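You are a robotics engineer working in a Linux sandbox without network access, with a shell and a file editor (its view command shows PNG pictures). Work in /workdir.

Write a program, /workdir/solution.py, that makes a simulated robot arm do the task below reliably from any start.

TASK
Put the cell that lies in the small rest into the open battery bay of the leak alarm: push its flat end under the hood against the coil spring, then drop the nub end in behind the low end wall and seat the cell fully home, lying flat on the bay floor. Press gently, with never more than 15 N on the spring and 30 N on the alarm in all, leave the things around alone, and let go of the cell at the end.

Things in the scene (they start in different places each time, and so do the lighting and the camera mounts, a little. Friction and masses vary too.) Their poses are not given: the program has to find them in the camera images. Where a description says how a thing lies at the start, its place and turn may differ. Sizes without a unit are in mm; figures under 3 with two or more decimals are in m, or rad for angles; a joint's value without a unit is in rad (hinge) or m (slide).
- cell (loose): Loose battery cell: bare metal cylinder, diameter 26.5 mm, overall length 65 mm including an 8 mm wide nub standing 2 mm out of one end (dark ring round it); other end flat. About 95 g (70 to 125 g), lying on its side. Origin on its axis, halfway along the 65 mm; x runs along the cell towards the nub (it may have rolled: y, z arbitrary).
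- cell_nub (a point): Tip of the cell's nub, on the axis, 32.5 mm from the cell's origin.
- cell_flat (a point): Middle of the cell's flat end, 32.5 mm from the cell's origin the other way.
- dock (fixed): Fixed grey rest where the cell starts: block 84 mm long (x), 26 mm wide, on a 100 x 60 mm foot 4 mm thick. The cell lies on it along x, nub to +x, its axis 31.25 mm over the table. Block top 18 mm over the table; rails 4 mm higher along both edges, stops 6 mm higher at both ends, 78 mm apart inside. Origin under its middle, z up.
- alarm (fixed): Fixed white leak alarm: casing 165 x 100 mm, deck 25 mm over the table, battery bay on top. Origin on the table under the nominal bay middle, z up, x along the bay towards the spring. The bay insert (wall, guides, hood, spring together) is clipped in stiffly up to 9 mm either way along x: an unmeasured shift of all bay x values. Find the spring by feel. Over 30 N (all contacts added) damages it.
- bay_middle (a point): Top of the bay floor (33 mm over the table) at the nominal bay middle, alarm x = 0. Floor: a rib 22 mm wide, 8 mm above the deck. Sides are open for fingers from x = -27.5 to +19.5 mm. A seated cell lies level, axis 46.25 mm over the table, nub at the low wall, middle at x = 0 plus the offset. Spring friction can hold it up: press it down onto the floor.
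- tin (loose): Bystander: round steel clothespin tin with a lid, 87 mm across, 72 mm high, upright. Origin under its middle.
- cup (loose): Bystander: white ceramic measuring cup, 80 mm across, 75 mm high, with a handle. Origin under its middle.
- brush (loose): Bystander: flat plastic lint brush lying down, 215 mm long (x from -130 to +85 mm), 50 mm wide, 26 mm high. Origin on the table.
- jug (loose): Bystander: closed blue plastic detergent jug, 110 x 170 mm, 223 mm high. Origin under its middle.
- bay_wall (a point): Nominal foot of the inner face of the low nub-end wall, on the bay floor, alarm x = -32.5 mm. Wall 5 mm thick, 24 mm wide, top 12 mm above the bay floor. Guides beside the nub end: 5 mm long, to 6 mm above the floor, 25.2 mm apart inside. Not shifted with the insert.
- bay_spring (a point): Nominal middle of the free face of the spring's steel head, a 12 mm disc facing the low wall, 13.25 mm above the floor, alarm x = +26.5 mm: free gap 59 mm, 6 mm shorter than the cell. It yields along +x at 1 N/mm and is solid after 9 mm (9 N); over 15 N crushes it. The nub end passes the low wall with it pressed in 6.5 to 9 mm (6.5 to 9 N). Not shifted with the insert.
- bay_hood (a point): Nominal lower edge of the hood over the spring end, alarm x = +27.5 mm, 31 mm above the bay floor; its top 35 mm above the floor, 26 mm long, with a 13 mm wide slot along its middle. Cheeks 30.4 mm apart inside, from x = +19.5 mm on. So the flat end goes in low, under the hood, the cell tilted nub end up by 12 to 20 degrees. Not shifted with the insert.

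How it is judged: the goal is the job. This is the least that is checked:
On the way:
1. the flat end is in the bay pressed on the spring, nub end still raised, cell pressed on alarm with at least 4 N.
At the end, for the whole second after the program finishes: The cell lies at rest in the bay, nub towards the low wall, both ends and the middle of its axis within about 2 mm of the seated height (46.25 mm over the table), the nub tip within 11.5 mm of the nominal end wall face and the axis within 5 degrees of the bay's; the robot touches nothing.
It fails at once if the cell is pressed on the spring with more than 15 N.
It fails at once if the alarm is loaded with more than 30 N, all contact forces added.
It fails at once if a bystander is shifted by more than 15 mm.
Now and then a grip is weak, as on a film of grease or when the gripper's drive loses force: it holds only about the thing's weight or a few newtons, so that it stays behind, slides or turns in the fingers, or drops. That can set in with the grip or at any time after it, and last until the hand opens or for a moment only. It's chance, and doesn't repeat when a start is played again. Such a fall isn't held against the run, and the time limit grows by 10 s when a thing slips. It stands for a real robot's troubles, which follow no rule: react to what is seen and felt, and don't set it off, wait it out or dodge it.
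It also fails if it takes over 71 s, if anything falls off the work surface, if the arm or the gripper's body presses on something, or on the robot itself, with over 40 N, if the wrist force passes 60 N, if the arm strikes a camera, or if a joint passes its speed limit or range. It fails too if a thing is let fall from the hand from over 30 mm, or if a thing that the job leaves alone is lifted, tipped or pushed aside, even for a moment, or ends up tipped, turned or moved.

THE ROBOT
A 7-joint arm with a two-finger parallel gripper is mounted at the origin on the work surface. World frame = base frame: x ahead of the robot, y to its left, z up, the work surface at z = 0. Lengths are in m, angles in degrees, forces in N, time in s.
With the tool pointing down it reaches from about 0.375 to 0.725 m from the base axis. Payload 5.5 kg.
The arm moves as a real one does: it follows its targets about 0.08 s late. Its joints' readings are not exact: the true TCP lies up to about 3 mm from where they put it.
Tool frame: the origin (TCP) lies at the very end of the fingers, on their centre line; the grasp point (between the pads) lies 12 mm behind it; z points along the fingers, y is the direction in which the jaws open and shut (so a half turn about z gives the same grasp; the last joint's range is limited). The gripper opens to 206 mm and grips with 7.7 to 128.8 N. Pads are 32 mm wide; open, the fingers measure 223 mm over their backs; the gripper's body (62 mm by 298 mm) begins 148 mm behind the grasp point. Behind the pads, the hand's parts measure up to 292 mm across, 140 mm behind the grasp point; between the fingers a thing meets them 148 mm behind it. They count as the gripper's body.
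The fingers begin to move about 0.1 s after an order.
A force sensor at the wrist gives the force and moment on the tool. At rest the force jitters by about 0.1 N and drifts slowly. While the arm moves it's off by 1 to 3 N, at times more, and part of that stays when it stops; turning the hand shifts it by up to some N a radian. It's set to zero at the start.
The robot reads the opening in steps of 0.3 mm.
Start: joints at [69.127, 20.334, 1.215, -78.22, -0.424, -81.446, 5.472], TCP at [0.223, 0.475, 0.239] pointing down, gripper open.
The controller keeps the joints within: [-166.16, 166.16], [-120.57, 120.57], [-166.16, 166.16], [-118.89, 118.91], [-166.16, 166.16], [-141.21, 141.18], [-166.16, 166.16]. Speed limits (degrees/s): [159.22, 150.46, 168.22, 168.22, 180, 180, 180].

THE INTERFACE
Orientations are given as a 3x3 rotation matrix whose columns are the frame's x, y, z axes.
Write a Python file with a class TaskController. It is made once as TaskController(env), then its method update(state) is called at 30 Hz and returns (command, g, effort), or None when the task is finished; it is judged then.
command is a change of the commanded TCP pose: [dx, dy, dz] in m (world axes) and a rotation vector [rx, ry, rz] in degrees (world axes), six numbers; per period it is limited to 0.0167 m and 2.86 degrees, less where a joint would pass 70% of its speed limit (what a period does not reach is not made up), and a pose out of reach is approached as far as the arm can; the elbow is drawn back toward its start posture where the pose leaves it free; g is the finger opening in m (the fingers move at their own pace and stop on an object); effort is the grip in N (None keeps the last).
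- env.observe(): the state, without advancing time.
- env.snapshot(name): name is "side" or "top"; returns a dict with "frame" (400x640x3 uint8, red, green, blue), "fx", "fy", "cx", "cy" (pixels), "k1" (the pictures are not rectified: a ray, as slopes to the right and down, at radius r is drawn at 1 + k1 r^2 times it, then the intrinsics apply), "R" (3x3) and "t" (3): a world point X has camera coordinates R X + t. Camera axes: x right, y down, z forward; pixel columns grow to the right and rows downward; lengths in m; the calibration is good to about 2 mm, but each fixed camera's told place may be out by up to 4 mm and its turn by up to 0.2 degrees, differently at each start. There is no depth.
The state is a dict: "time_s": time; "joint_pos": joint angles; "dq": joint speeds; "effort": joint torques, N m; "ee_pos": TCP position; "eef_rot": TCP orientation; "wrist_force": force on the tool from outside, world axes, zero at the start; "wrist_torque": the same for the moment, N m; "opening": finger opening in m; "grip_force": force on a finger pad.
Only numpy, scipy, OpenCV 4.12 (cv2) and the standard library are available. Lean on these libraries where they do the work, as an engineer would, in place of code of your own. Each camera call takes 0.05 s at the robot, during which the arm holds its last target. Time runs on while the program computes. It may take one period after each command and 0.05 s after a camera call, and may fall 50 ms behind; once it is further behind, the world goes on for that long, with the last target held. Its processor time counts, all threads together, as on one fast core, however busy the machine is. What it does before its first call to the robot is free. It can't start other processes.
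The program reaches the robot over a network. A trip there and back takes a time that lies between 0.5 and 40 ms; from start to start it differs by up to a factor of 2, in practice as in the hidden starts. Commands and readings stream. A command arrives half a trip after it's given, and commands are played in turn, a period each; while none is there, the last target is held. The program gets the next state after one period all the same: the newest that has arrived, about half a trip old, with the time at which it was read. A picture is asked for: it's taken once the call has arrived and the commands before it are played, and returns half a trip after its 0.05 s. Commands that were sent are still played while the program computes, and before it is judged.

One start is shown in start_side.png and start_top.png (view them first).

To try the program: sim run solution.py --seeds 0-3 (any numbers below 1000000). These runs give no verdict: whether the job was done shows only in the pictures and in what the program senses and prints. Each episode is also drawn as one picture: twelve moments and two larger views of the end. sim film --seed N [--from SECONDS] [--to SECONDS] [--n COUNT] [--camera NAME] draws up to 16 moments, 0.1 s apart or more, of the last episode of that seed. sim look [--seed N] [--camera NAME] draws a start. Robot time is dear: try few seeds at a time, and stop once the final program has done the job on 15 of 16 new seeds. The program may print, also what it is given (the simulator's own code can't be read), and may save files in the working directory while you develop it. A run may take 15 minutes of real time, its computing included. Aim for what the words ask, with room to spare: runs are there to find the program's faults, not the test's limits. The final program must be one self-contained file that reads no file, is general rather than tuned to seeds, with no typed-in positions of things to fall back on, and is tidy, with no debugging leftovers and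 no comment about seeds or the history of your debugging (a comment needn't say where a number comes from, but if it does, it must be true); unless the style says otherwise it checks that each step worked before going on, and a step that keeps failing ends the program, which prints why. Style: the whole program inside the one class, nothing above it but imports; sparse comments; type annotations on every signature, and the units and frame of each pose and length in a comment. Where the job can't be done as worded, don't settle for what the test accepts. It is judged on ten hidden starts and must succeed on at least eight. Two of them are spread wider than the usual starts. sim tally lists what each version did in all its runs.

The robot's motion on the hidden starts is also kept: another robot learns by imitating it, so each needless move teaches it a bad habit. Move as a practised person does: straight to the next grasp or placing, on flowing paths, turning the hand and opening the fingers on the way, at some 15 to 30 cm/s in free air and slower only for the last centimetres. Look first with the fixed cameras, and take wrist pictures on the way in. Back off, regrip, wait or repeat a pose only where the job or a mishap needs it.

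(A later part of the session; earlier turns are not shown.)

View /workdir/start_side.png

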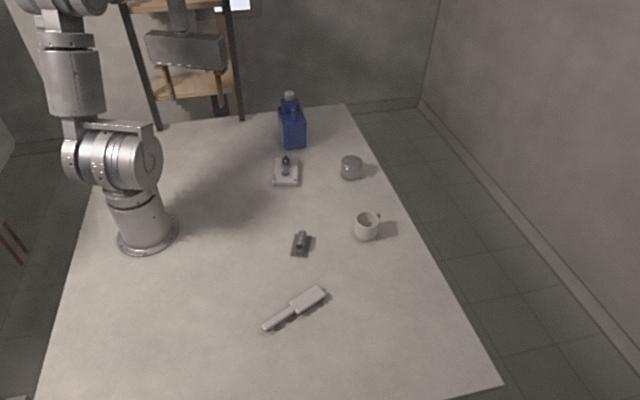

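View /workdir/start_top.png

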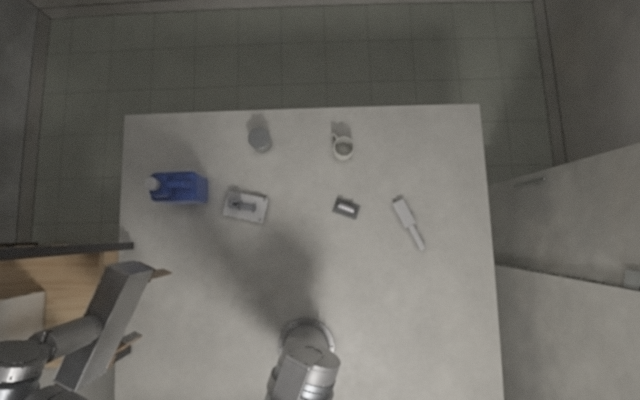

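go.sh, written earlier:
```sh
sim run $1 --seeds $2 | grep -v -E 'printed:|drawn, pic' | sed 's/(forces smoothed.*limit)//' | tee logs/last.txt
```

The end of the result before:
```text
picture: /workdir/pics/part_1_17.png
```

```bash
cd /workdir; cat > dev/ring.py <<'E'
import sys; sys.path.insert(0,'/workdir')
from solution import *
import pickle,glob,os
T=TaskController(None); ims=[]
for f in sorted(glob.glob('logs/r*.pkl'),key=os.path.getmtime):
  d=pickle.load(open(f,'rb'))
  for s in d['snaps']:
    if len(s)<8 or not s[4]: continue
    c,R,p,o,h,hp,hr,off=s
    grid=np.mgrid[-30:31,-24:25].transpose(1,2,0)[...,::-1]*.001
    cr=R@hr; uv=T.project(c,p+off+R@hp-.031*cr[:,0]-grid@cr[:,1:].T).astype(np.float32)
    im=cv2.remap(c['frame'].mean(2).astype(np.float32),uv,None,cv2.INTER_CUBIC)
    r=np.hypot(*np.mgrid[-15:16,-15:16]); t=cv2.GaussianBlur(np.float32((r<4)|(r>11)),(0,0),2.8)
    S=cv2.matchTemplate(im,t,cv2.TM_CCOEFF_NORMED); _,m,_,l=cv2.minMaxLoc(S)
    pt=im[l[1]:l[1]+31,l[0]:l[0]+31]; dark=pt[(r>5.5)&(r<9.5)].mean()
    print(f[5:-4],round(m,2),np.array(l)-[9,15],round(dark/pt[r>14].mean(),2),round(dark/pt[r<3].mean(),2))
    im=cv2.resize(np.clip(im*1.4,0,255).astype(np.uint8),None,fx=4,fy=4); cv2.putText(im,f[5:-4],(2,12),0,.5,255); ims.append(im)
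while len(ims)%9: ims.append(ims[0]*0)
cv2.imwrite('pics/ring.png',np.vstack([np.hstack(ims[i:i+9]) for i in range(0,len(ims),9)]))
d=pickle.load(open('logs/r459_449.pkl','rb')); np.set_printoptions(precision=3,suppress=True)
for l in d['log']:
    if 10<l['time_s']<10.25 or 11.2<l['time_s']<11.45 or 10.7<l['time_s']<10.8: print(round(l['time_s'],2),l['wrist_force']@l['eef_rot'],l['wrist_torque']@l['eef_rot'])
E
python3 dev/ring.py
```

View /workdir/pics/ring.png

```text
r557_438 0.81 [-1 -1] 0.71 0.77
r472_588 0.84 [-1 -1] 0.52 0.7
r465_465 0.75 [-1 -3] 0.59 0.85
r565_408 0.82 [-1  2] 0.73 0.88
r451_557 0.6 [ 2 -3] 0.73 0.93
r592_588 0.56 [ 9 -7] 0.78 1.19
r623_541 0.52 [ 9 -3] 0.81 0.96
r623_541 0.71 [ 0 -1] 0.44 0.64
r562_424 0.47 [9 7] 0.89 1.02
r562_424 0.92 [ 1 -2] 0.51 0.62
r531_625 0.68 [-2 -6] 0.48 0.81
r459_449 0.78 [-1 -1] 0.58 0.76
r656_659 0.71 [-1 -1] 0.64 0.66
r505_566 0.72 [-1 -2] 0.66 0.67
r554_638 0.7 [3 2] 0.58 0.93
r571_600 0.84 [-1 -2] 0.53 0.68
10.02 [-1.951 -0.307  0.841] [ 0.11  -0.379  0.011]
10.05 [-2.743 -0.344  0.768] [ 0.138 -0.61   0.003]
10.08 [-3.878 -0.689  0.627] [ 0.184 -0.902  0.016]
10.12 [-5.069 -0.949  0.988] [ 0.205 -1.271  0.02 ]
10.15 [-6.623 -1.181  1.426] [ 0.271 -1.671  0.031]
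10.18 [-6.013 -0.825  1.948] [ 0.254 -1.585  0.017]
10.22 [-4.446 -1.254  2.083] [ 0.345 -1.135 -0.007]
10.72 [0.662 0.005 0.97 ] [-0.001  0.294 -0.001]
10.75 [-0.191 -0.854  1.108] [0.106 0.214 0.001]
10.78 [-0.615 -0.28   0.896] [0.03  0.147 0.007]
11.22 [-1.578 -1.079  0.554] [ 0.302 -0.263 -0.024]
11.25 [-2.386 -1.14   0.536] [ 0.307 -0.54  -0.019]
11.28 [-3.419 -1.395  0.462] [ 0.413 -0.839 -0.021]
11.32 [-4.358 -1.745  0.75 ] [ 0.575 -1.08  -0.027]
11.35 [-4.925 -2.428  1.108] [ 0.778 -1.247 -0.06 ]
11.38 [-0.831 -3.458  2.313] [ 1.237  0.137 -0.188]
11.42 [ 1.168 -6.827  2.33 ] [ 2.216  0.438 -0.311]
```

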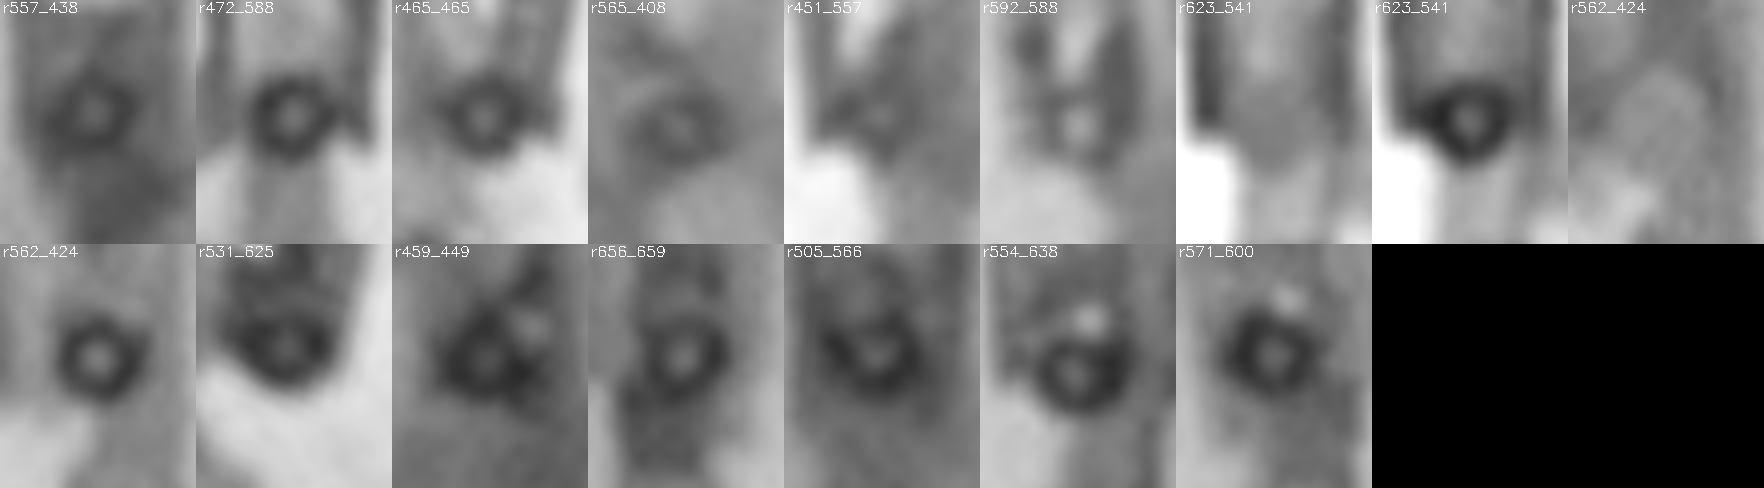

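```bash
cd /workdir; python3 - <<'E'
s=open('solution.py').read()
def cut(a,b,new):
    global s
    i=s.index(a); j=s.index(b,i); s=s[:i]+new+s[j:]
def rep(a,b):
    global s
    assert s.count(a)==1,(a,s.count(a)); s=s.replace(a,b)
rep('''        if self.cell_rot[:, 0] @ self.bay_rot[:, 0] < -0.7:
            self.cell_rot = self.turn("z", 180) @ self.cell_rot
''','')
cut("    def nub_is_wrong","    def changed_spot",'''    def nub_is_wrong(self, camera: dict) -> bool:
        """Whether the held cell's raised end clearly shows plain metal instead of the dark ring."""
        pos, rot = self.state["ee_pos"] + self.offset, self.state["eef_rot"]
        axes = rot @ self.held_rot
        end = pos + rot @ self.held_pos - 0.031 * axes[:, 0]
        sight = -camera["R"].T @ camera["t"] - end
        if -axes[:, 0] @ sight < 0.6 * np.linalg.norm(sight):
            return False
        grid = np.mgrid[-30:31, -20:21].transpose(1, 2, 0) / 1000  # m, up and across the end face
        uv = self.project(camera, end + grid @ axes[:, [2, 1]].T).astype(np.float32)
        face = cv2.remap(camera["frame"].mean(2).astype(np.float32), uv, None, cv2.INTER_CUBIC)
        radius = np.hypot(*np.mgrid[-15:16, -15:16])
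        ring = cv2.GaussianBlur(np.float32((radius < 4) | (radius > 11)), (0, 0), 2.8)
        match = cv2.matchTemplate(face, ring, cv2.TM_CCOEFF_NORMED)
        middle = face[15:46, 5:36][radius < 8]
        return bool(match.max() < 0.5 and match[11:20].max() < 0.4 and middle.std() < 0.05 * middle.mean())

''')
rep('''    @staticmethod
    def wrist_angle''','''    def settle(self) -> Generator:
        """Let the arm catch up with its target."""
        yield from self.wait(0.1)
        for _ in range(12):
            before = self.state["ee_pos"]
            yield
            if np.linalg.norm(self.state["ee_pos"] - before) < 0.0005:
                break

    @staticmethod
    def wrist_angle''')
rep('''        yield from self.wait(0.17)
        self.tare()''','''        yield from self.settle()
        self.tare()''')
rep("self.while_holding(self.wait(0.17))","self.while_holding(self.settle())")
rep("5 mm towards the nub","6 mm towards the nub"); rep("[0.005, 0, 0]","[0.006, 0, 0]"); rep("- 0.0085)","- 0.0075)")
cut("    def shift_to","    def close(",'''    def creep(self, goal: Any, give: float = 2.5) -> Generator:
        """Go slowly to the place goal, giving way wherever the force passes give (N)."""
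        path = np.array(goal, float) - self.place
        count = int(max(12, np.abs(path / [0.3, 0.2, 0.3, 0.1]).max()))
        for step in np.r_[np.diff(np.sin(np.linspace(0, np.pi / 2, count + 1)) ** 2), np.zeros(8)]:
            over = self.beyond(self.felt(self.bay_rot), give)
            free = np.r_[over * path[:3] >= 0, over[2] < 3]
            self.place = self.place + step * path * free + np.r_[np.clip(0.06 * over, -0.4, 0.4), 0]
            yield from self.steer_to_place()

''')
cut("    def push(","    def level(",'''    def push(self) -> Generator:
        """Slide in until the spring (1 N/mm) is pressed in; self.spring becomes its free face's x (bay frame, mm).

        The hand keeps turning meanwhile, which keeps the joints from sticking."""
        self.effort, place = self.GRIP, self.place
        wedged = place[3] < 10.5  # after a regrip the cell may already be caught between spring and wall
        gap, furthest, held_at, touches = place[2] if wedged else self.GAP, -np.inf, np.inf, []
        for _ in range(180):
            force, x = self.felt(self.bay_rot), self.measured_place()[0]
            push, upward = -force[0], force[2] + np.tan(np.radians(place[3])) * force[0]
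            # On the spring, x - push stays put; it grows when the cell slips, and falls at a hard stop.
            origin = x - push
            furthest, held_at = max(furthest, origin), min(held_at, origin) if push > 2 else np.inf
            if push < 1.5:
                touches = []
            elif abs(force[1]) < 2.5 and abs(upward) < 3 and (push > 6 or not wedged):
                touches.append(origin)
            self.spring = np.median(touches[-8:]) if len(touches) > 2 else origin
            if not self.holding():
                return "lost"
            if push > 11 or (push > 3.5 and origin < furthest - 2.6 and not wedged):
                return "blocked"
            if origin > min(held_at + 2.5, 35):
                return "slipped"
            if abs(upward) > 7 and not wedged:
                return "bumped"
            if push > 6 and x - self.spring > 6.6:
                return "done"
            pace = 0.1 if wedged else 0.3 if push > 1 else 0.4
            place[0] += np.clip(0.3 * (self.spring + self.PRESS - place[0]), 0.03, pace)
            place[1] += 0.06 * self.beyond(force[1], 0.8)
            lift = 0.05 * self.beyond(upward, 2.0)
            place[2] += lift + np.clip(gap - place[2], -0.1, 0.15)
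            gap += lift
            place[3] -= np.clip(0.1 * (place[3] - 12), 0, 0.135)
            yield from self.steer_to_place()
        return "blocked"

''')
cut("    def sidestep(","    def let_go(",'''    def sidestep(self) -> Generator:
        """Back off from a cheek's edge and move away from it; returns False if the stop was something else."""
        wrench = (np.mean(list(self.forces)[-2:], 0) - self.zero).reshape(2, 3) @ self.state["eef_rot"]
        along, across = wrench[0, :2] * self.facing
        side = 1000 * (wrench[1, 2] - 0.046 * across) / min(along, -1.0)  # where it touches: bay y from the axis, mm
        if abs(side) < 4:
            return False
        x, y, gap, tilt = self.place
        yield from self.creep([x - 7, y - 2.7 * np.sign(side), gap, max(tilt, 16)], 1.5)
        return True

    def regrip(self, width: float) -> Generator:
        """Leave the cell lying in the bay, open the fingers to width (m) and take it anew; returns whether that worked."""
        self.effort, tilted = self.SOFT, self.place[3] > 10.5
        if tilted:
            # Lying on the floor and the wall, its flat end at the spring, the cell is tilted 12.5 degrees.
            if self.holding():
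                x = self.place[0] + self.felt(self.bay_rot)[0]
                yield from self.creep([x if x > 27 else 27, self.place[1], 0, 12.5])
            rest = np.array([np.clip(self.measured_place()[0], 22, 26.5), self.place[1], 0, 12.5])
        else:
            rest = np.array([np.clip(self.spring, 23, 30) + 5.5, self.place[1], 1, self.place[3]])
        self.halt()
        self.opening = width
        yield from self.wait(0.4)
        self.tare()
        self.plan_grip(0.009)
        self.place = self.place_at(self.pos, self.rot)
        yield from self.creep(rest)
        if not (yield from self.close(self.cell_in_bay(rest)[0])):
            return False
        self.halt()
        self.place = self.place_at(self.pos, self.rot)
        if tilted:
            yield from self.creep(self.place + [-4, 0, self.GAP, 2.5], 4)
            if np.linalg.norm(self.felt(self.bay_rot, 5)) < 2:
                self.tare()
        return True

    def fit_cell(self) -> Generator:
        """From over the bay to seated; returns False if the cell has to be looked for."""
        outcome, regrips = (yield from self.lower()), 0
        for _ in range(7):
            for step in (self.push, self.level, self.seat):
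                if outcome == "done":
                    outcome = yield from step()
            if outcome == "done":
                return True
            print(f"In the bay: {outcome}.")
            if outcome == "lost" and self.place[2] > 20:
                return False
            if not (outcome == "blocked" and self.place[3] > 10.5 and (yield from self.sidestep())):
                regrips += 1
                if not (yield from self.regrip(min(0.032 + 0.004 * regrips, 0.044))):
                    return False
            outcome = "done"
        raise self.Failure("the cell will not go into the bay")

''')
open('solution.py','w').write(s)
open('dev/t_sag.py','w').write(open('dev/t_push.py').read().replace("s.tag=='push' and s.felt(s.bay_rot)[0]<-2","s.tag=='carry' and s.pos[2]>.09").replace("0.0264","0.02655 if s.n<4 else r[1]"))
E
cat > dev/ring2.py <<'E'
import sys; sys.path.insert(0,'/workdir')
from solution import *
import pickle,glob,os
src=open('solution.py').read().replace("        return bool(match.max()","        print(round(match.max(),2),round(match[11:20].max(),2),round(middle.std()/middle.mean(),3),end=' ')\n        return bool(match.max()")
exec(src); T=TaskController(None)
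for f in sorted(glob.glob('logs/r*.pkl'),key=os.path.getmtime):
  for s in pickle.load(open(f,'rb'))['snaps']:
    if len(s)<8 or not s[4]: continue
    c,R,p,o,h,T.held_pos,T.held_rot,T.offset=s; T.state=dict(ee_pos=p,eef_rot=R); print(T.nub_is_wrong(c),f)
E
python3 dev/ring2.py
sed -i '/nub_is_wrong/d' dev/t_rev.py
bash dev/go.sh dev/t_side.py 15; bash dev/go.sh dev/t_level.py 17;  bash dev/go.sh dev/t_drop.py 18; bash dev/go.sh dev/t_sag.py 20
```

```text
0.81 0.81 0.131 False logs/r557_438.pkl
0.84 0.84 0.166 False logs/r472_588.pkl
0.75 0.75 0.117 False logs/r465_465.pkl
0.82 0.82 0.071 False logs/r565_408.pkl
0.6 0.6 0.064 False logs/r451_557.pkl
0.47 0.47 0.133 False logs/r592_588.pkl
0.28 0.28 0.025 True logs/r623_541.pkl
0.71 0.71 0.23 False logs/r623_541.pkl
0.37 0.14 0.025 True logs/r562_424.pkl
0.92 0.92 0.217 False logs/r562_424.pkl
0.68 0.65 0.287 False logs/r531_625.pkl
0.78 0.78 0.146 False logs/r459_449.pkl
0.71 0.71 0.205 False logs/r656_659.pkl
0.72 0.72 0.205 False logs/r505_566.pkl
0.7 0.7 0.186 False logs/r554_638.pkl
0.84 0.84 0.189 False logs/r571_600.pkl
seed 15: ran (31.32 s, 0.64 s of it while the program computed)
  peaks : {'wrist_N': 17.88, 'joint_speed': 0.35}
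    sight [-2.08 -2.25] moved [-0.29  0.44  0.04]
    sight [-0.87 -3.42] moved [0.26 0.36 0.35]
    9.53 push bumped [12.73  0.79  2.76 21.69] F [-1.19  2.08 10.87] spring 11.5
    In the bay: bumped.
    16.06 regrip True [18.21  2.67  2.53 15.06] F [-0.01  0.03 -0.01] spring 11.5
    16.62 push blocked [22.3   1.75  3.13 13.08] F [-5.81  0.81  0.15] spring 16.5
    In the bay: blocked.
    17.93 sidestep True [15.95  5.73  2.24 16.05] F [ 0.17 -0.02  0.05] spring 16.5
    19.86 push done [37.01  5.66  2.23 11.99] F [-6.26 -0.04  0.78] spring 30.3
    20.19 level slipped [39.36  7.49  0.42 11.03] F [-8.88 -1.08  3.17] spring 28.7
    In the bay: slipped.
    24.19 regrip True [18.04  6.02  2.23 14.95] F [ 0.03 -0.04 -0.01] spring 28.7
    25.86 push done [36.48  5.54  2.2  11.95] F [-6.27 -0.64  1.89] spring 29.6
    28.82 seat done [37.36  5.47 -0.68 -0.1 ] F [-6.77 -1.05  6.81] spring 29.0
    log r459_449 maxF (np.float64(17.2), 'level') q7 105.0 dips [6.07] 12
1 run
seed 17: ran (23.76 s, 0.6 s of it while the program computed)
  peaks : {'wrist_N': 12.87, 'joint_speed': 0.38}
    sight [-2.24 -1.48] moved [0.09 0.24 0.76]
    sight [-0.76 -4.29] moved [ 0.06  0.52 -0.1 ]
    9.23 lower bumped [ 8.99  0.06  6.37 22.53] F [-0.37  0.35  3.12] spring 0
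    In the bay: bumped.
    15.37 regrip True [22.57  0.71  2.45 15.1 ] F [-0.05  0.01 -0.01] spring 0
    16.73 push done [33.99  0.45  2.41 12.1 ] F [-6.7  -0.26  1.65] spring 27.3
    WEAK 17.4
    17.63 level slipped [35.1  -0.34  2.4   5.63] F [-5.59  0.7   0.69] spring 27.3
    In the bay: slipped.
    19.30 regrip True [32.79 -0.39  1.04  4.82] F [-4.63 -0.71 -0.08] spring 27.3
    19.63 push done [34.91 -2.26  2.4   4.73] F [-6.86  0.99 -1.57] spring 28.3
    21.27 seat done [36.15  0.99 -2.85 -0.05] F [ 0.22 -5.74  3.28] spring 28.3
    log r505_566 maxF (np.float64(13.9), 'let_go') q7 125.0 dips [17.57] 19
1 run
seed 18: ran (24.61 s, 0.84 s of it while the program computed)
  peaks : {'wrist_N': 14.06, 'joint_speed': 0.32}
    sight [1.56 6.85] moved [ 0.16 -0.32 -0.1 ]
    WEAK 5.2917
    5.89 carry False [159.48 116.35  73.91   9.1 ] F [-0.56 -1.3  -0.4 ] spring 0
    The cell is not in the fingers.
    spot [616. 108.]
    spot [616. 108.]
    sight [0.27 7.52] moved [ 0.39 -1.18 -0.11]
    sight [0.91 8.37] moved [ 0.06  1.42 -0.  ]
    19.12 push done [34.98  0.02  2.3  13.21] F [-6.66 -0.56  0.08] spring 28.3
    22.12 seat done [35.75 -1.05 -0.02 -0.05] F [-6.68  0.23  7.06] spring 28.3
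    log r554_638 maxF (np.float64(15.2), 'let_go') q7 83.0 dips [] 0
1 run
seed 20: ran (22.53 s, 0.62 s of it while the program computed)
  peaks : {'wrist_N': 11.56, 'joint_speed': 0.23}
    sight [ 1.41 -8.87] moved [ 0.29 -0.59  0.89]
    WEAK 5.975
    sight [ 0.09 -8.42] moved [-0.62  0.34 -0.75]
    9.54 lower bumped [ 9.98  0.46  5.42 22.27] F [-0.67 -0.28  2.56] spring 0
    In the bay: bumped.
    15.68 regrip True [22.85 -0.59  2.19 15.02] F [-0.03 -0.1   0.01] spring 0
    17.34 push done [37.58 -0.52  2.78 11.98] F [-6.54  0.64  1.32] spring 30.9
    20.04 seat done [38.68 -1.68  0.09 -0.06] F [-8.16  1.76  5.8 ] spring 30.8
    log r558_582 maxF (np.float64(12.3), 'level') q7 77.0 dips [6.11] 3
1 run
```

```bash
cd /workdir; sed -i 's/\[:240\]/[:420]/' dev/show.py; python3 dev/show.py lower r505_566 r459_449; sim film --seed 17 --from 8.2 --to 9.6 --n 2 --camera side;  python3 - <<'E'
import pickle,numpy as np,cv2,sys
sys.path.insert(0,'dev')
from vis import project
d=pickle.load(open('logs/r505_566.pkl','rb')); print(d['fits'],d['bay'],d['cell'])
r=[]
for c,X,n in((d['top'],d['bay'],90),(d['side'],d['bay'],70),(d['side'],d['cell'],36),(d['snaps'][1][0],d['bay']+[0,0,.04],50)):
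    r.append(cv2.resize(cv2.getRectSubPix(c['frame'],(n,n),tuple(np.round(project(c,X))+.5)),(480,480),interpolation=cv2.INTER_CUBIC))
cv2.imwrite('pics/ends.png',cv2.convertScaleAbs(np.hstack(r)[...,::-1],alpha=1.4))
E
```

View /workdir/pics/plot.png

View /workdir/pics/ends.png

```text
picture: /workdir/pics/part_2_17.png
[array([ 5.64835452e+02,  1.76403624e+02,  5.65824583e+02,  1.66552004e+02,
        8.38075369e+01,  4.30713371e+00,  6.87840338e-01, -4.68564987e-01]), array([ 5.02894468e+02, -2.17736503e+02,  5.05980657e+02, -2.24514865e+02,
        9.82674402e+01,  4.89003547e+00,  1.46165120e-01, -9.00278353e-01])] [0.56628919 0.17083401 0.033     ] [ 0.5052775  -0.21967565  0.03125   ]
```

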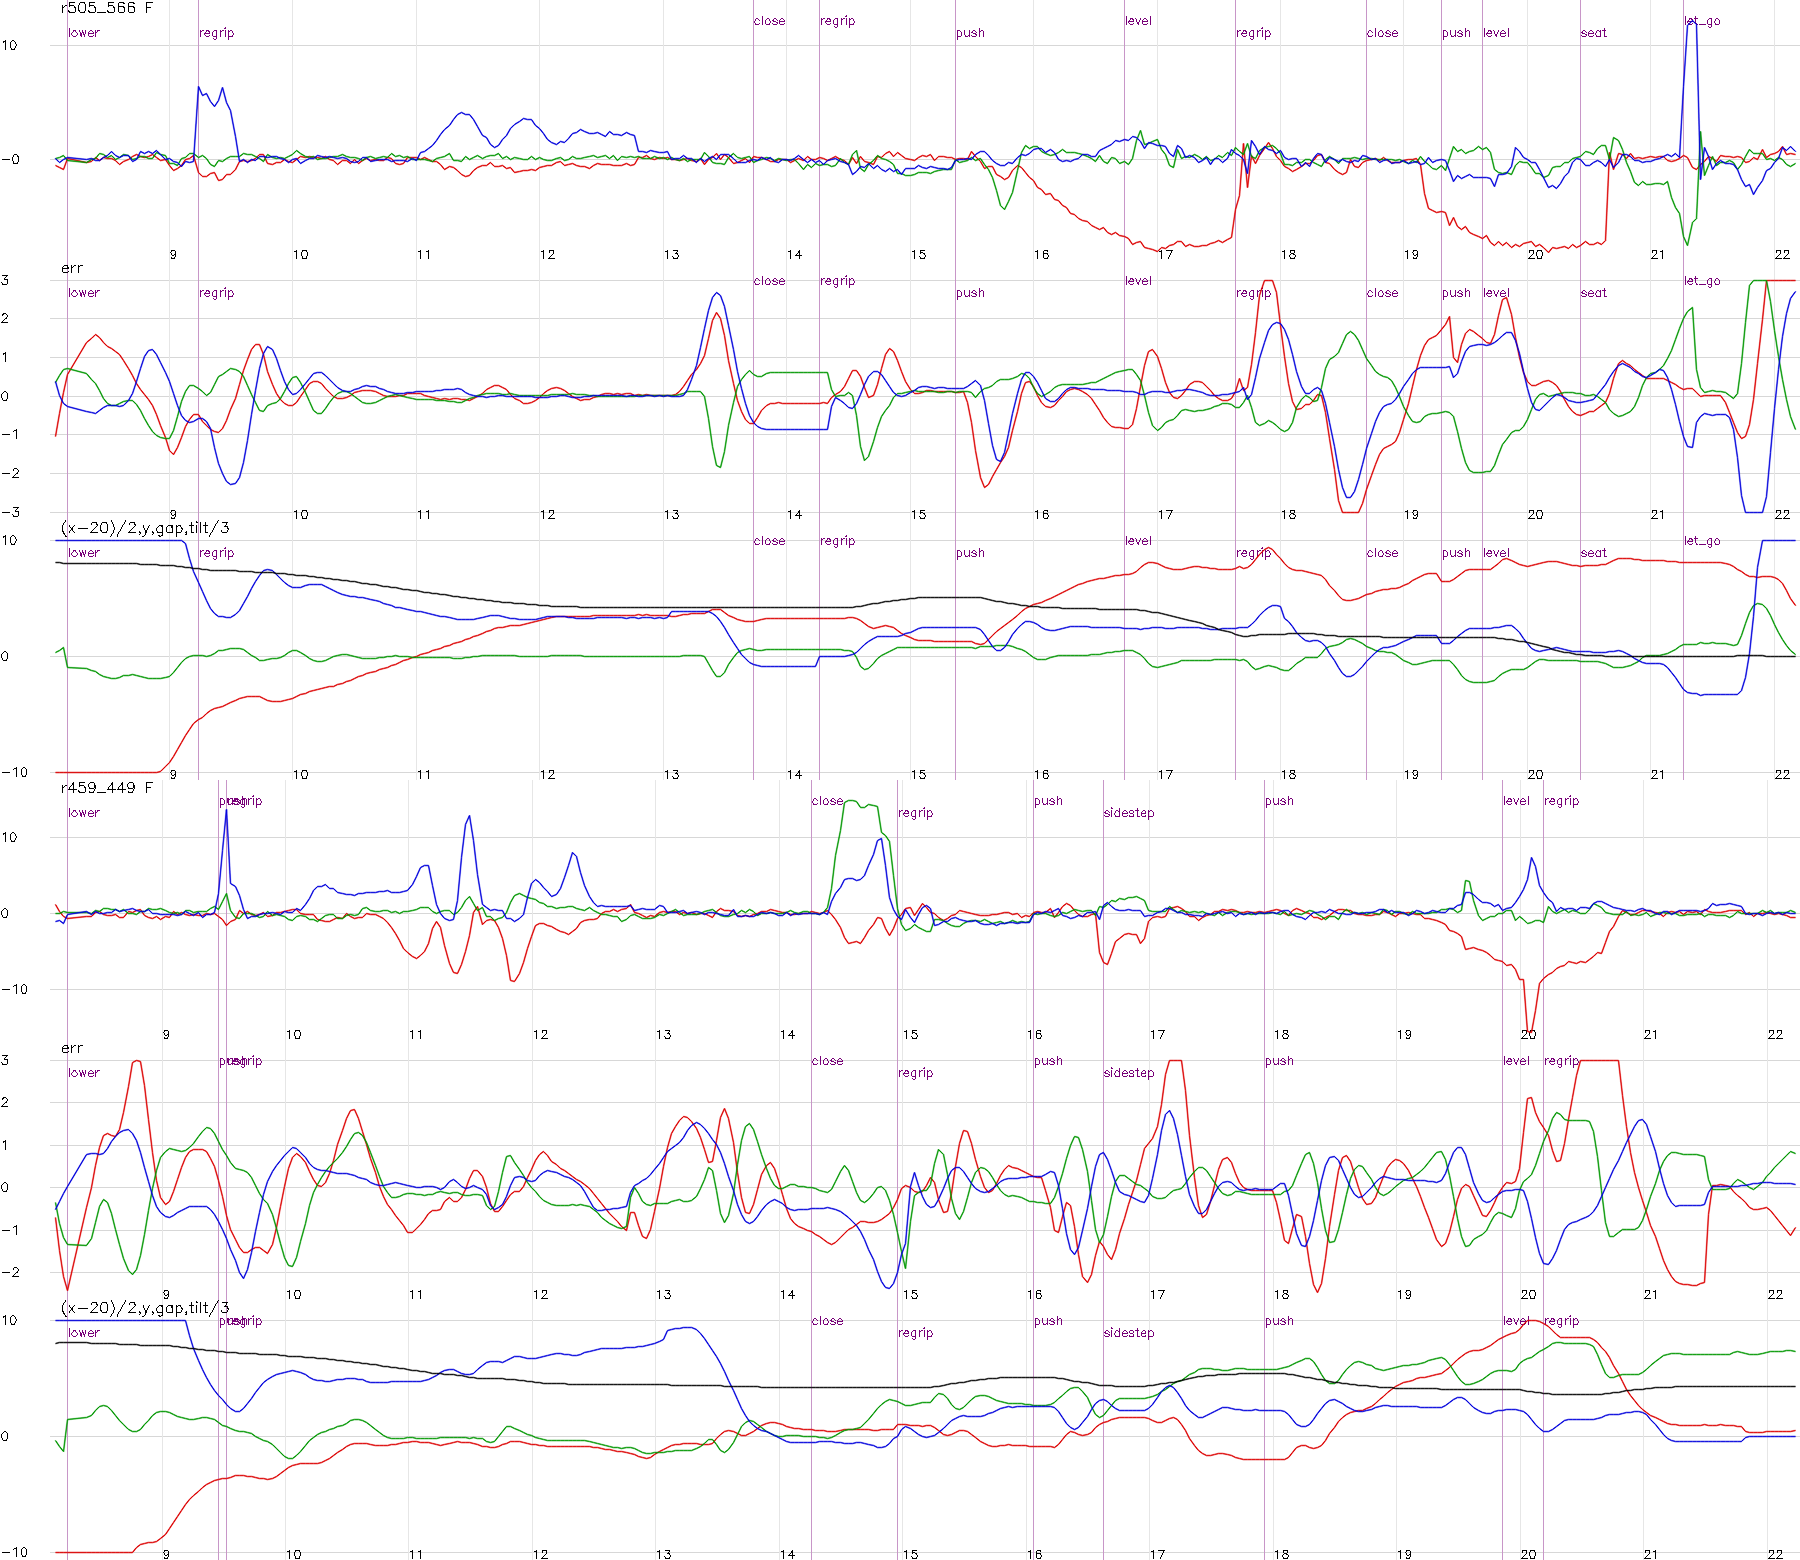

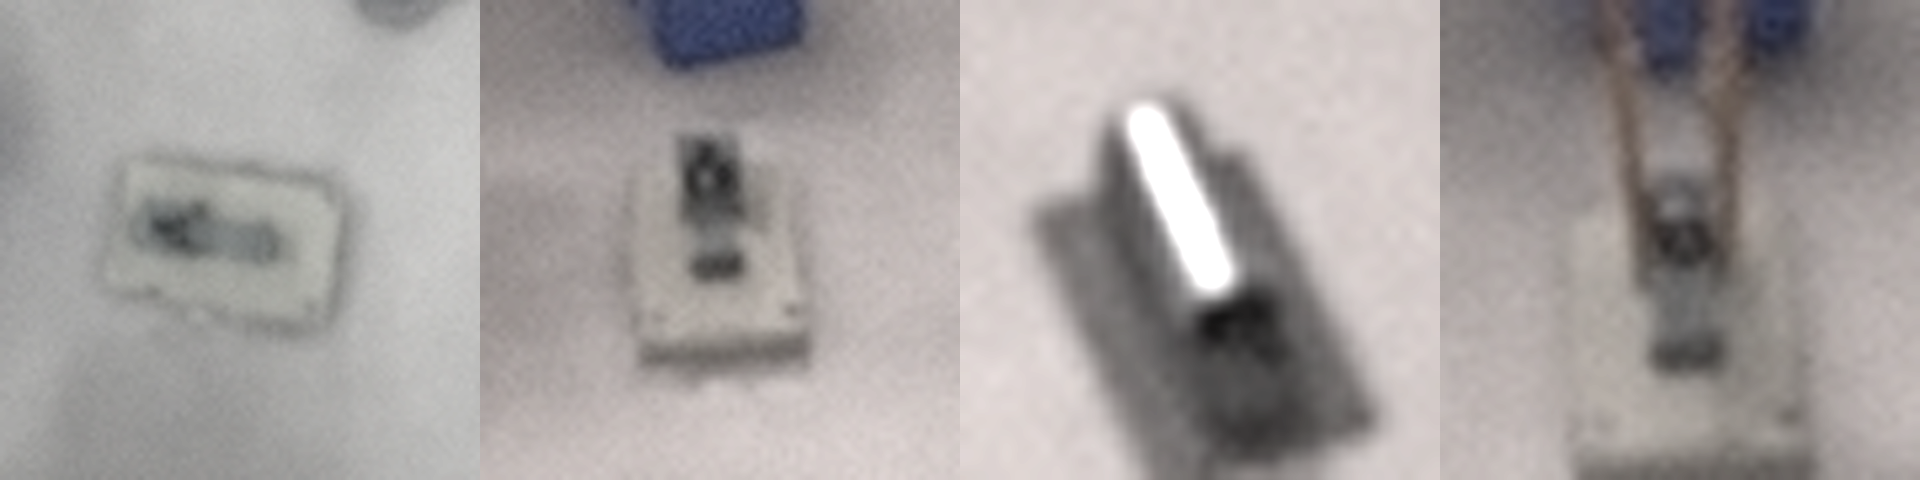

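```bash
cd /workdir; cat > dev/ed.py <<'E'
s=open('solution.py').read()
def cut(a,b,new):
    global s
    i=s.index(a); j=s.index(b,i); s=s[:i]+new+s[j:]
def rep(a,b):
    global s
    assert s.count(a)==1,(a,s.count(a)); s=s.replace(a,b)
def save(): open('solution.py','w').write(s)
E
PYTHONPATH=dev python3 - <<'E'
from ed import *
rep("7.7, 2.3","7.3, 2.3")
rep("x - self.spring > 6.6","x - self.spring > 6.3")
rep("if push > 6 and x","if push > 5.8 and x"); rep("(push > 6 or not wedged)","(push > 5.5 or not wedged)")
rep('''            place[3] -= np.clip(0.1 * (place[3] - 12), 0, 0.135)
''','''            self.rate = np.clip(0.1 * (place[3] - (2 if wedged else 11)), 0, min(self.rate + 0.012, 0.05 if wedged else 0.125))
            place[3] -= self.rate
''')
rep('''        if np.linalg.norm(self.felt(self.bay_rot, 5)) < 1.8:
            self.tare()
''','''        if np.linalg.norm(self.felt(self.bay_rot, 5)) < 1.8:
            self.tare()
        self.rate = 0.125
''')
rep('''            self.place = self.place + step * path * free + np.r_[np.clip(0.06 * over, -0.4, 0.4), 0]
            yield from self.steer_to_place()
''','''            self.place = self.place + step * path * free + np.r_[np.clip(0.06 * over, -0.4, 0.4), 0]
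            yield from self.steer_to_place()
        self.rate = 0.0
''')
rep("[0.3, 0.2, 0.3, 0.1]","[0.35, 0.2, 0.3, 0.15]")
cut("    def level(","    def sidestep(",'''    def level(self) -> Generator:
        """Swing the nub end down behind the wall, keeping the spring pressed."""
        place, drift = self.place, 0.0
        for _ in range(240):
            force, pressed = self.felt(self.bay_rot), self.measured_place()[0] - self.spring
            lack = pressed + force[0]  # the sensor drifts as the hand turns; a slip shows as a quick change
            drift += 0.04 * (lack - drift)
            firm = self.effort == self.GRIP
            if not self.holding():
                return "lost"
            if firm and (lack > 3 or lack - max(drift, 0) > 1.8):
                return "slipped"
            if place[3] <= 0:
                return "done"
            if force[2] > 5 and place[3] < 8:
                self.effort = self.SOFT
            self.spring -= 0.05 * max(0.0, -force[0] - 10)
            aim = self.spring + self.PRESS - max(0.0, pressed - 7.8)
            place[0] += np.clip(aim - place[0], -0.3, 0.12)
            place[1] += 0.06 * self.beyond(force[1], 1.0)
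            place[2] += 0.03 * max(0.0, force[2] - 6) - 0.03 * (place[3] < 4)
            wary = force[2] > 4 or (firm and not 6.3 < pressed < 8.3)
            self.rate = min(self.rate + (0.004 if self.rate < 0.11 else 0.012), max(0.1, self.rate - 0.03) if wary else 0.33,
                            0.03 + np.sqrt(0.035 * place[3]))
            place[3] = max(0.0, place[3] - self.rate * (force[2] < 8))
            yield from self.steer_to_place()
        return "slipped"

    def seat(self) -> Generator:
        """Press down with a soft grip, in which the cell can turn until both ends lie on the floor."""
        self.effort, place = self.SOFT, self.place
        rest, top = np.clip(self.felt(self.bay_rot, 5)[2], -2, 1.5), self.measured_place()[2]
        for step in range(150):
            force, gap = self.felt(self.bay_rot, 1), self.measured_place()[2]
            down = force[2] - rest
            if not self.holding():
                return "lost"
            if down > 6 and abs(force[1]) < 0.6 * down and step > 3:  # a guide would push sideways
                return "done" if gap < 4 else "slipped"
            if gap < -4.5:
                break
            stuck = gap > top - 0.15 and step < 14 and down < 2.5
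            place[1] += np.clip(0.08 * self.beyond(force[1], 1.0), -0.3, 0.3)
            place[2] -= -0.1 if down > 6 else 0.13 if stuck else 0.07
            yield from self.steer_to_place()
        return "slipped"

''')
rep("max(tilt, 16)], 1.5)","21], 1.5)")
rep("x, y, gap, tilt = self.place\n        yield from self.creep([x - 7","x, y, gap, _ = self.place\n        yield from self.creep([x - 7")
rep("self.place[1], 1, self.place[3]])","*self.place[1:]])")
rep("[-4, 0, self.GAP, 2.5], 4)","[-4, 0, self.GAP + 0.5, 6], 4)")
save()
E
bash dev/go.sh dev/wrap.py 17; bash dev/go.sh dev/wrap.py 21-26
```

```text
seed 17: ran (21.73 s, 0.51 s of it while the program computed)
  peaks : {'wrist_N': 11.79, 'joint_speed': 0.38}
    sight [-2.29 -1.75] moved [0.09 0.24 0.76]
    sight [-0.87 -4.49] moved [ 0.07  0.52 -0.09]
    9.38 push bumped [12.76  0.64  1.75 21.71] F [-1.83  0.85 11.16] spring 10.9
    In the bay: bumped.
    14.74 regrip True [22.27 -0.23  2.97 18.61] F [ 0.15 -0.04 -0.02] spring 10.9
    16.11 push done [36.08 -0.18  2.41 14.31] F [-6.36  0.04  0.82] spring 29.7
    19.24 seat done [37.18 -0.24 -0.7  -0.05] F [-7.61 -0.13  5.03] spring 29.7
    log r505_566 maxF (np.float64(13.1), 'let_go') q7 125.0 dips [5.98] 4
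1 run
seed 21: ran (16.59 s, 0.68 s of it while the program computed)
  peaks : {'wrist_N': 14.09, 'joint_speed': 0.28}
    sight [-2.78 -5.58] moved [-0.1   0.6   0.25]
    sight [-1.56 -5.78] moved [ 0.27 -0.36  0.16]
    11.27 push done [34.87  0.12  2.26 14.06] F [-6.17  0.36  0.66] spring 28.5
    14.10 seat done [35.89 -0.21 -0.31 -0.07] F [-7.18 -0.35  9.81] spring 28.5
    log r517_593 maxF (np.float64(16.4), 'let_go') q7 81.0 dips [] 0
seed 22: ran (20.76 s, 0.74 s of it while the program computed)
  peaks : {'wrist_N': 12.28, 'joint_speed': 0.39}
    sight [-2.05  1.47] moved [-0.36 -1.1  -0.46]
    sight [-1.79  0.62] moved [ 0.09  0.38 -0.55]
    8.11 lower bumped [ 8.48  0.31  7.6  22.58] F [-0.39  0.84  3.15] spring 0
    In the bay: bumped.
    13.71 regrip True [22.36  1.02  2.79 18.58] F [-0.03 -0.04 -0.  ] spring 0
    15.31 push done [36.04  0.24  3.98 13.49] F [-6.3   0.46  1.64] spring 29.7
    18.27 seat done [36.64  1.05 -0.18 -0.04] F [-6.59  1.9   7.75] spring 29.7
    log r498_635 maxF (np.float64(13.2), 'let_go') q7 109.0 dips [] 0
seed 23: ran (16.59 s, 0.62 s of it while the program computed)
  peaks : {'wrist_N': 12.73, 'joint_speed': 0.3}
    sight [-5.73 -5.24] moved [-0.37  0.41 -0.05]
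    sight [-6.61 -5.23] moved [-0.05  0.31  0.  ]
    11.18 push done [32.53  0.12  2.24 14.81] F [-6.33  0.33  0.65] spring 26.2
    14.11 seat done [33.77  0.22 -0.13 -0.09] F [-7.59 -0.47  8.3 ] spring 26.2
    log r481_608 maxF (np.float64(15.5), 'let_go') q7 104.0 dips [] 0
seed 24: ran (15.73 s, 0.68 s of it while the program computed)
  peaks : {'wrist_N': 13.38, 'joint_speed': 0.27}
    sight [ -2.01 -11.26] moved [-0.07 -1.47 -0.33]
    sight [ -2.36 -10.87] moved [0.72 0.25 0.39]
    9.85 push done [29.69 -0.25  2.89 15.67] F [-6.08  0.5   0.8 ] spring 23.3
    13.25 seat done [30.73 -0.58 -0.95 -0.03] F [-7.66 -0.03  6.21] spring 23.3
    log r565_455 maxF (np.float64(12.2), 'let_go') q7 117.0 dips [] 0
seed 25: ran (21.19 s, 0.61 s of it while the program computed)
  peaks : {'wrist_N': 10.66, 'joint_speed': 0.35}
    sight [-0.67  3.45] moved [-0.07 -0.34  0.59]
    sight [1.36 1.74] moved [ 0.39 -0.41 -0.1 ]
    9.14 lower bumped [ 9.15  0.2   6.39 22.52] F [-1.04  0.27  2.41] spring 0
    In the bay: bumped.
    14.74 regrip True [22.14  0.19  2.86 18.58] F [ 0.02 -0.04  0.01] spring 0
    16.04 push done [35.13  0.01  2.52 14.51] F [-6.2  -0.84  1.25] spring 28.7
    18.71 seat done [35.87 -0.59  0.48 -0.07] F [-7.46 -0.21  3.69] spring 28.7
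    log r420_603 maxF (np.float64(12.1), 'let_go') q7 110.0 dips [] 0
seed 26: ran (16.27 s, 0.56 s of it while the program computed)
  peaks : {'wrist_N': 13.29, 'joint_speed': 0.27}
    sight [-0.78  1.67] moved [-0.03 -0.31 -0.48]
    sight [-0.24 -0.1 ] moved [-0.28  0.46  0.13]
    10.39 push done [29.81 -0.29  2.58 15.67] F [-6.44 -0.74  1.38] spring 23.4
    13.79 seat done [30.75  0.64 -1.14 -0.04] F [-6.8  -0.71  8.53] spring 23.4
    log r660_561 maxF (np.float64(13.5), 'let_go') q7 100.0 dips [] 0
6 run
```

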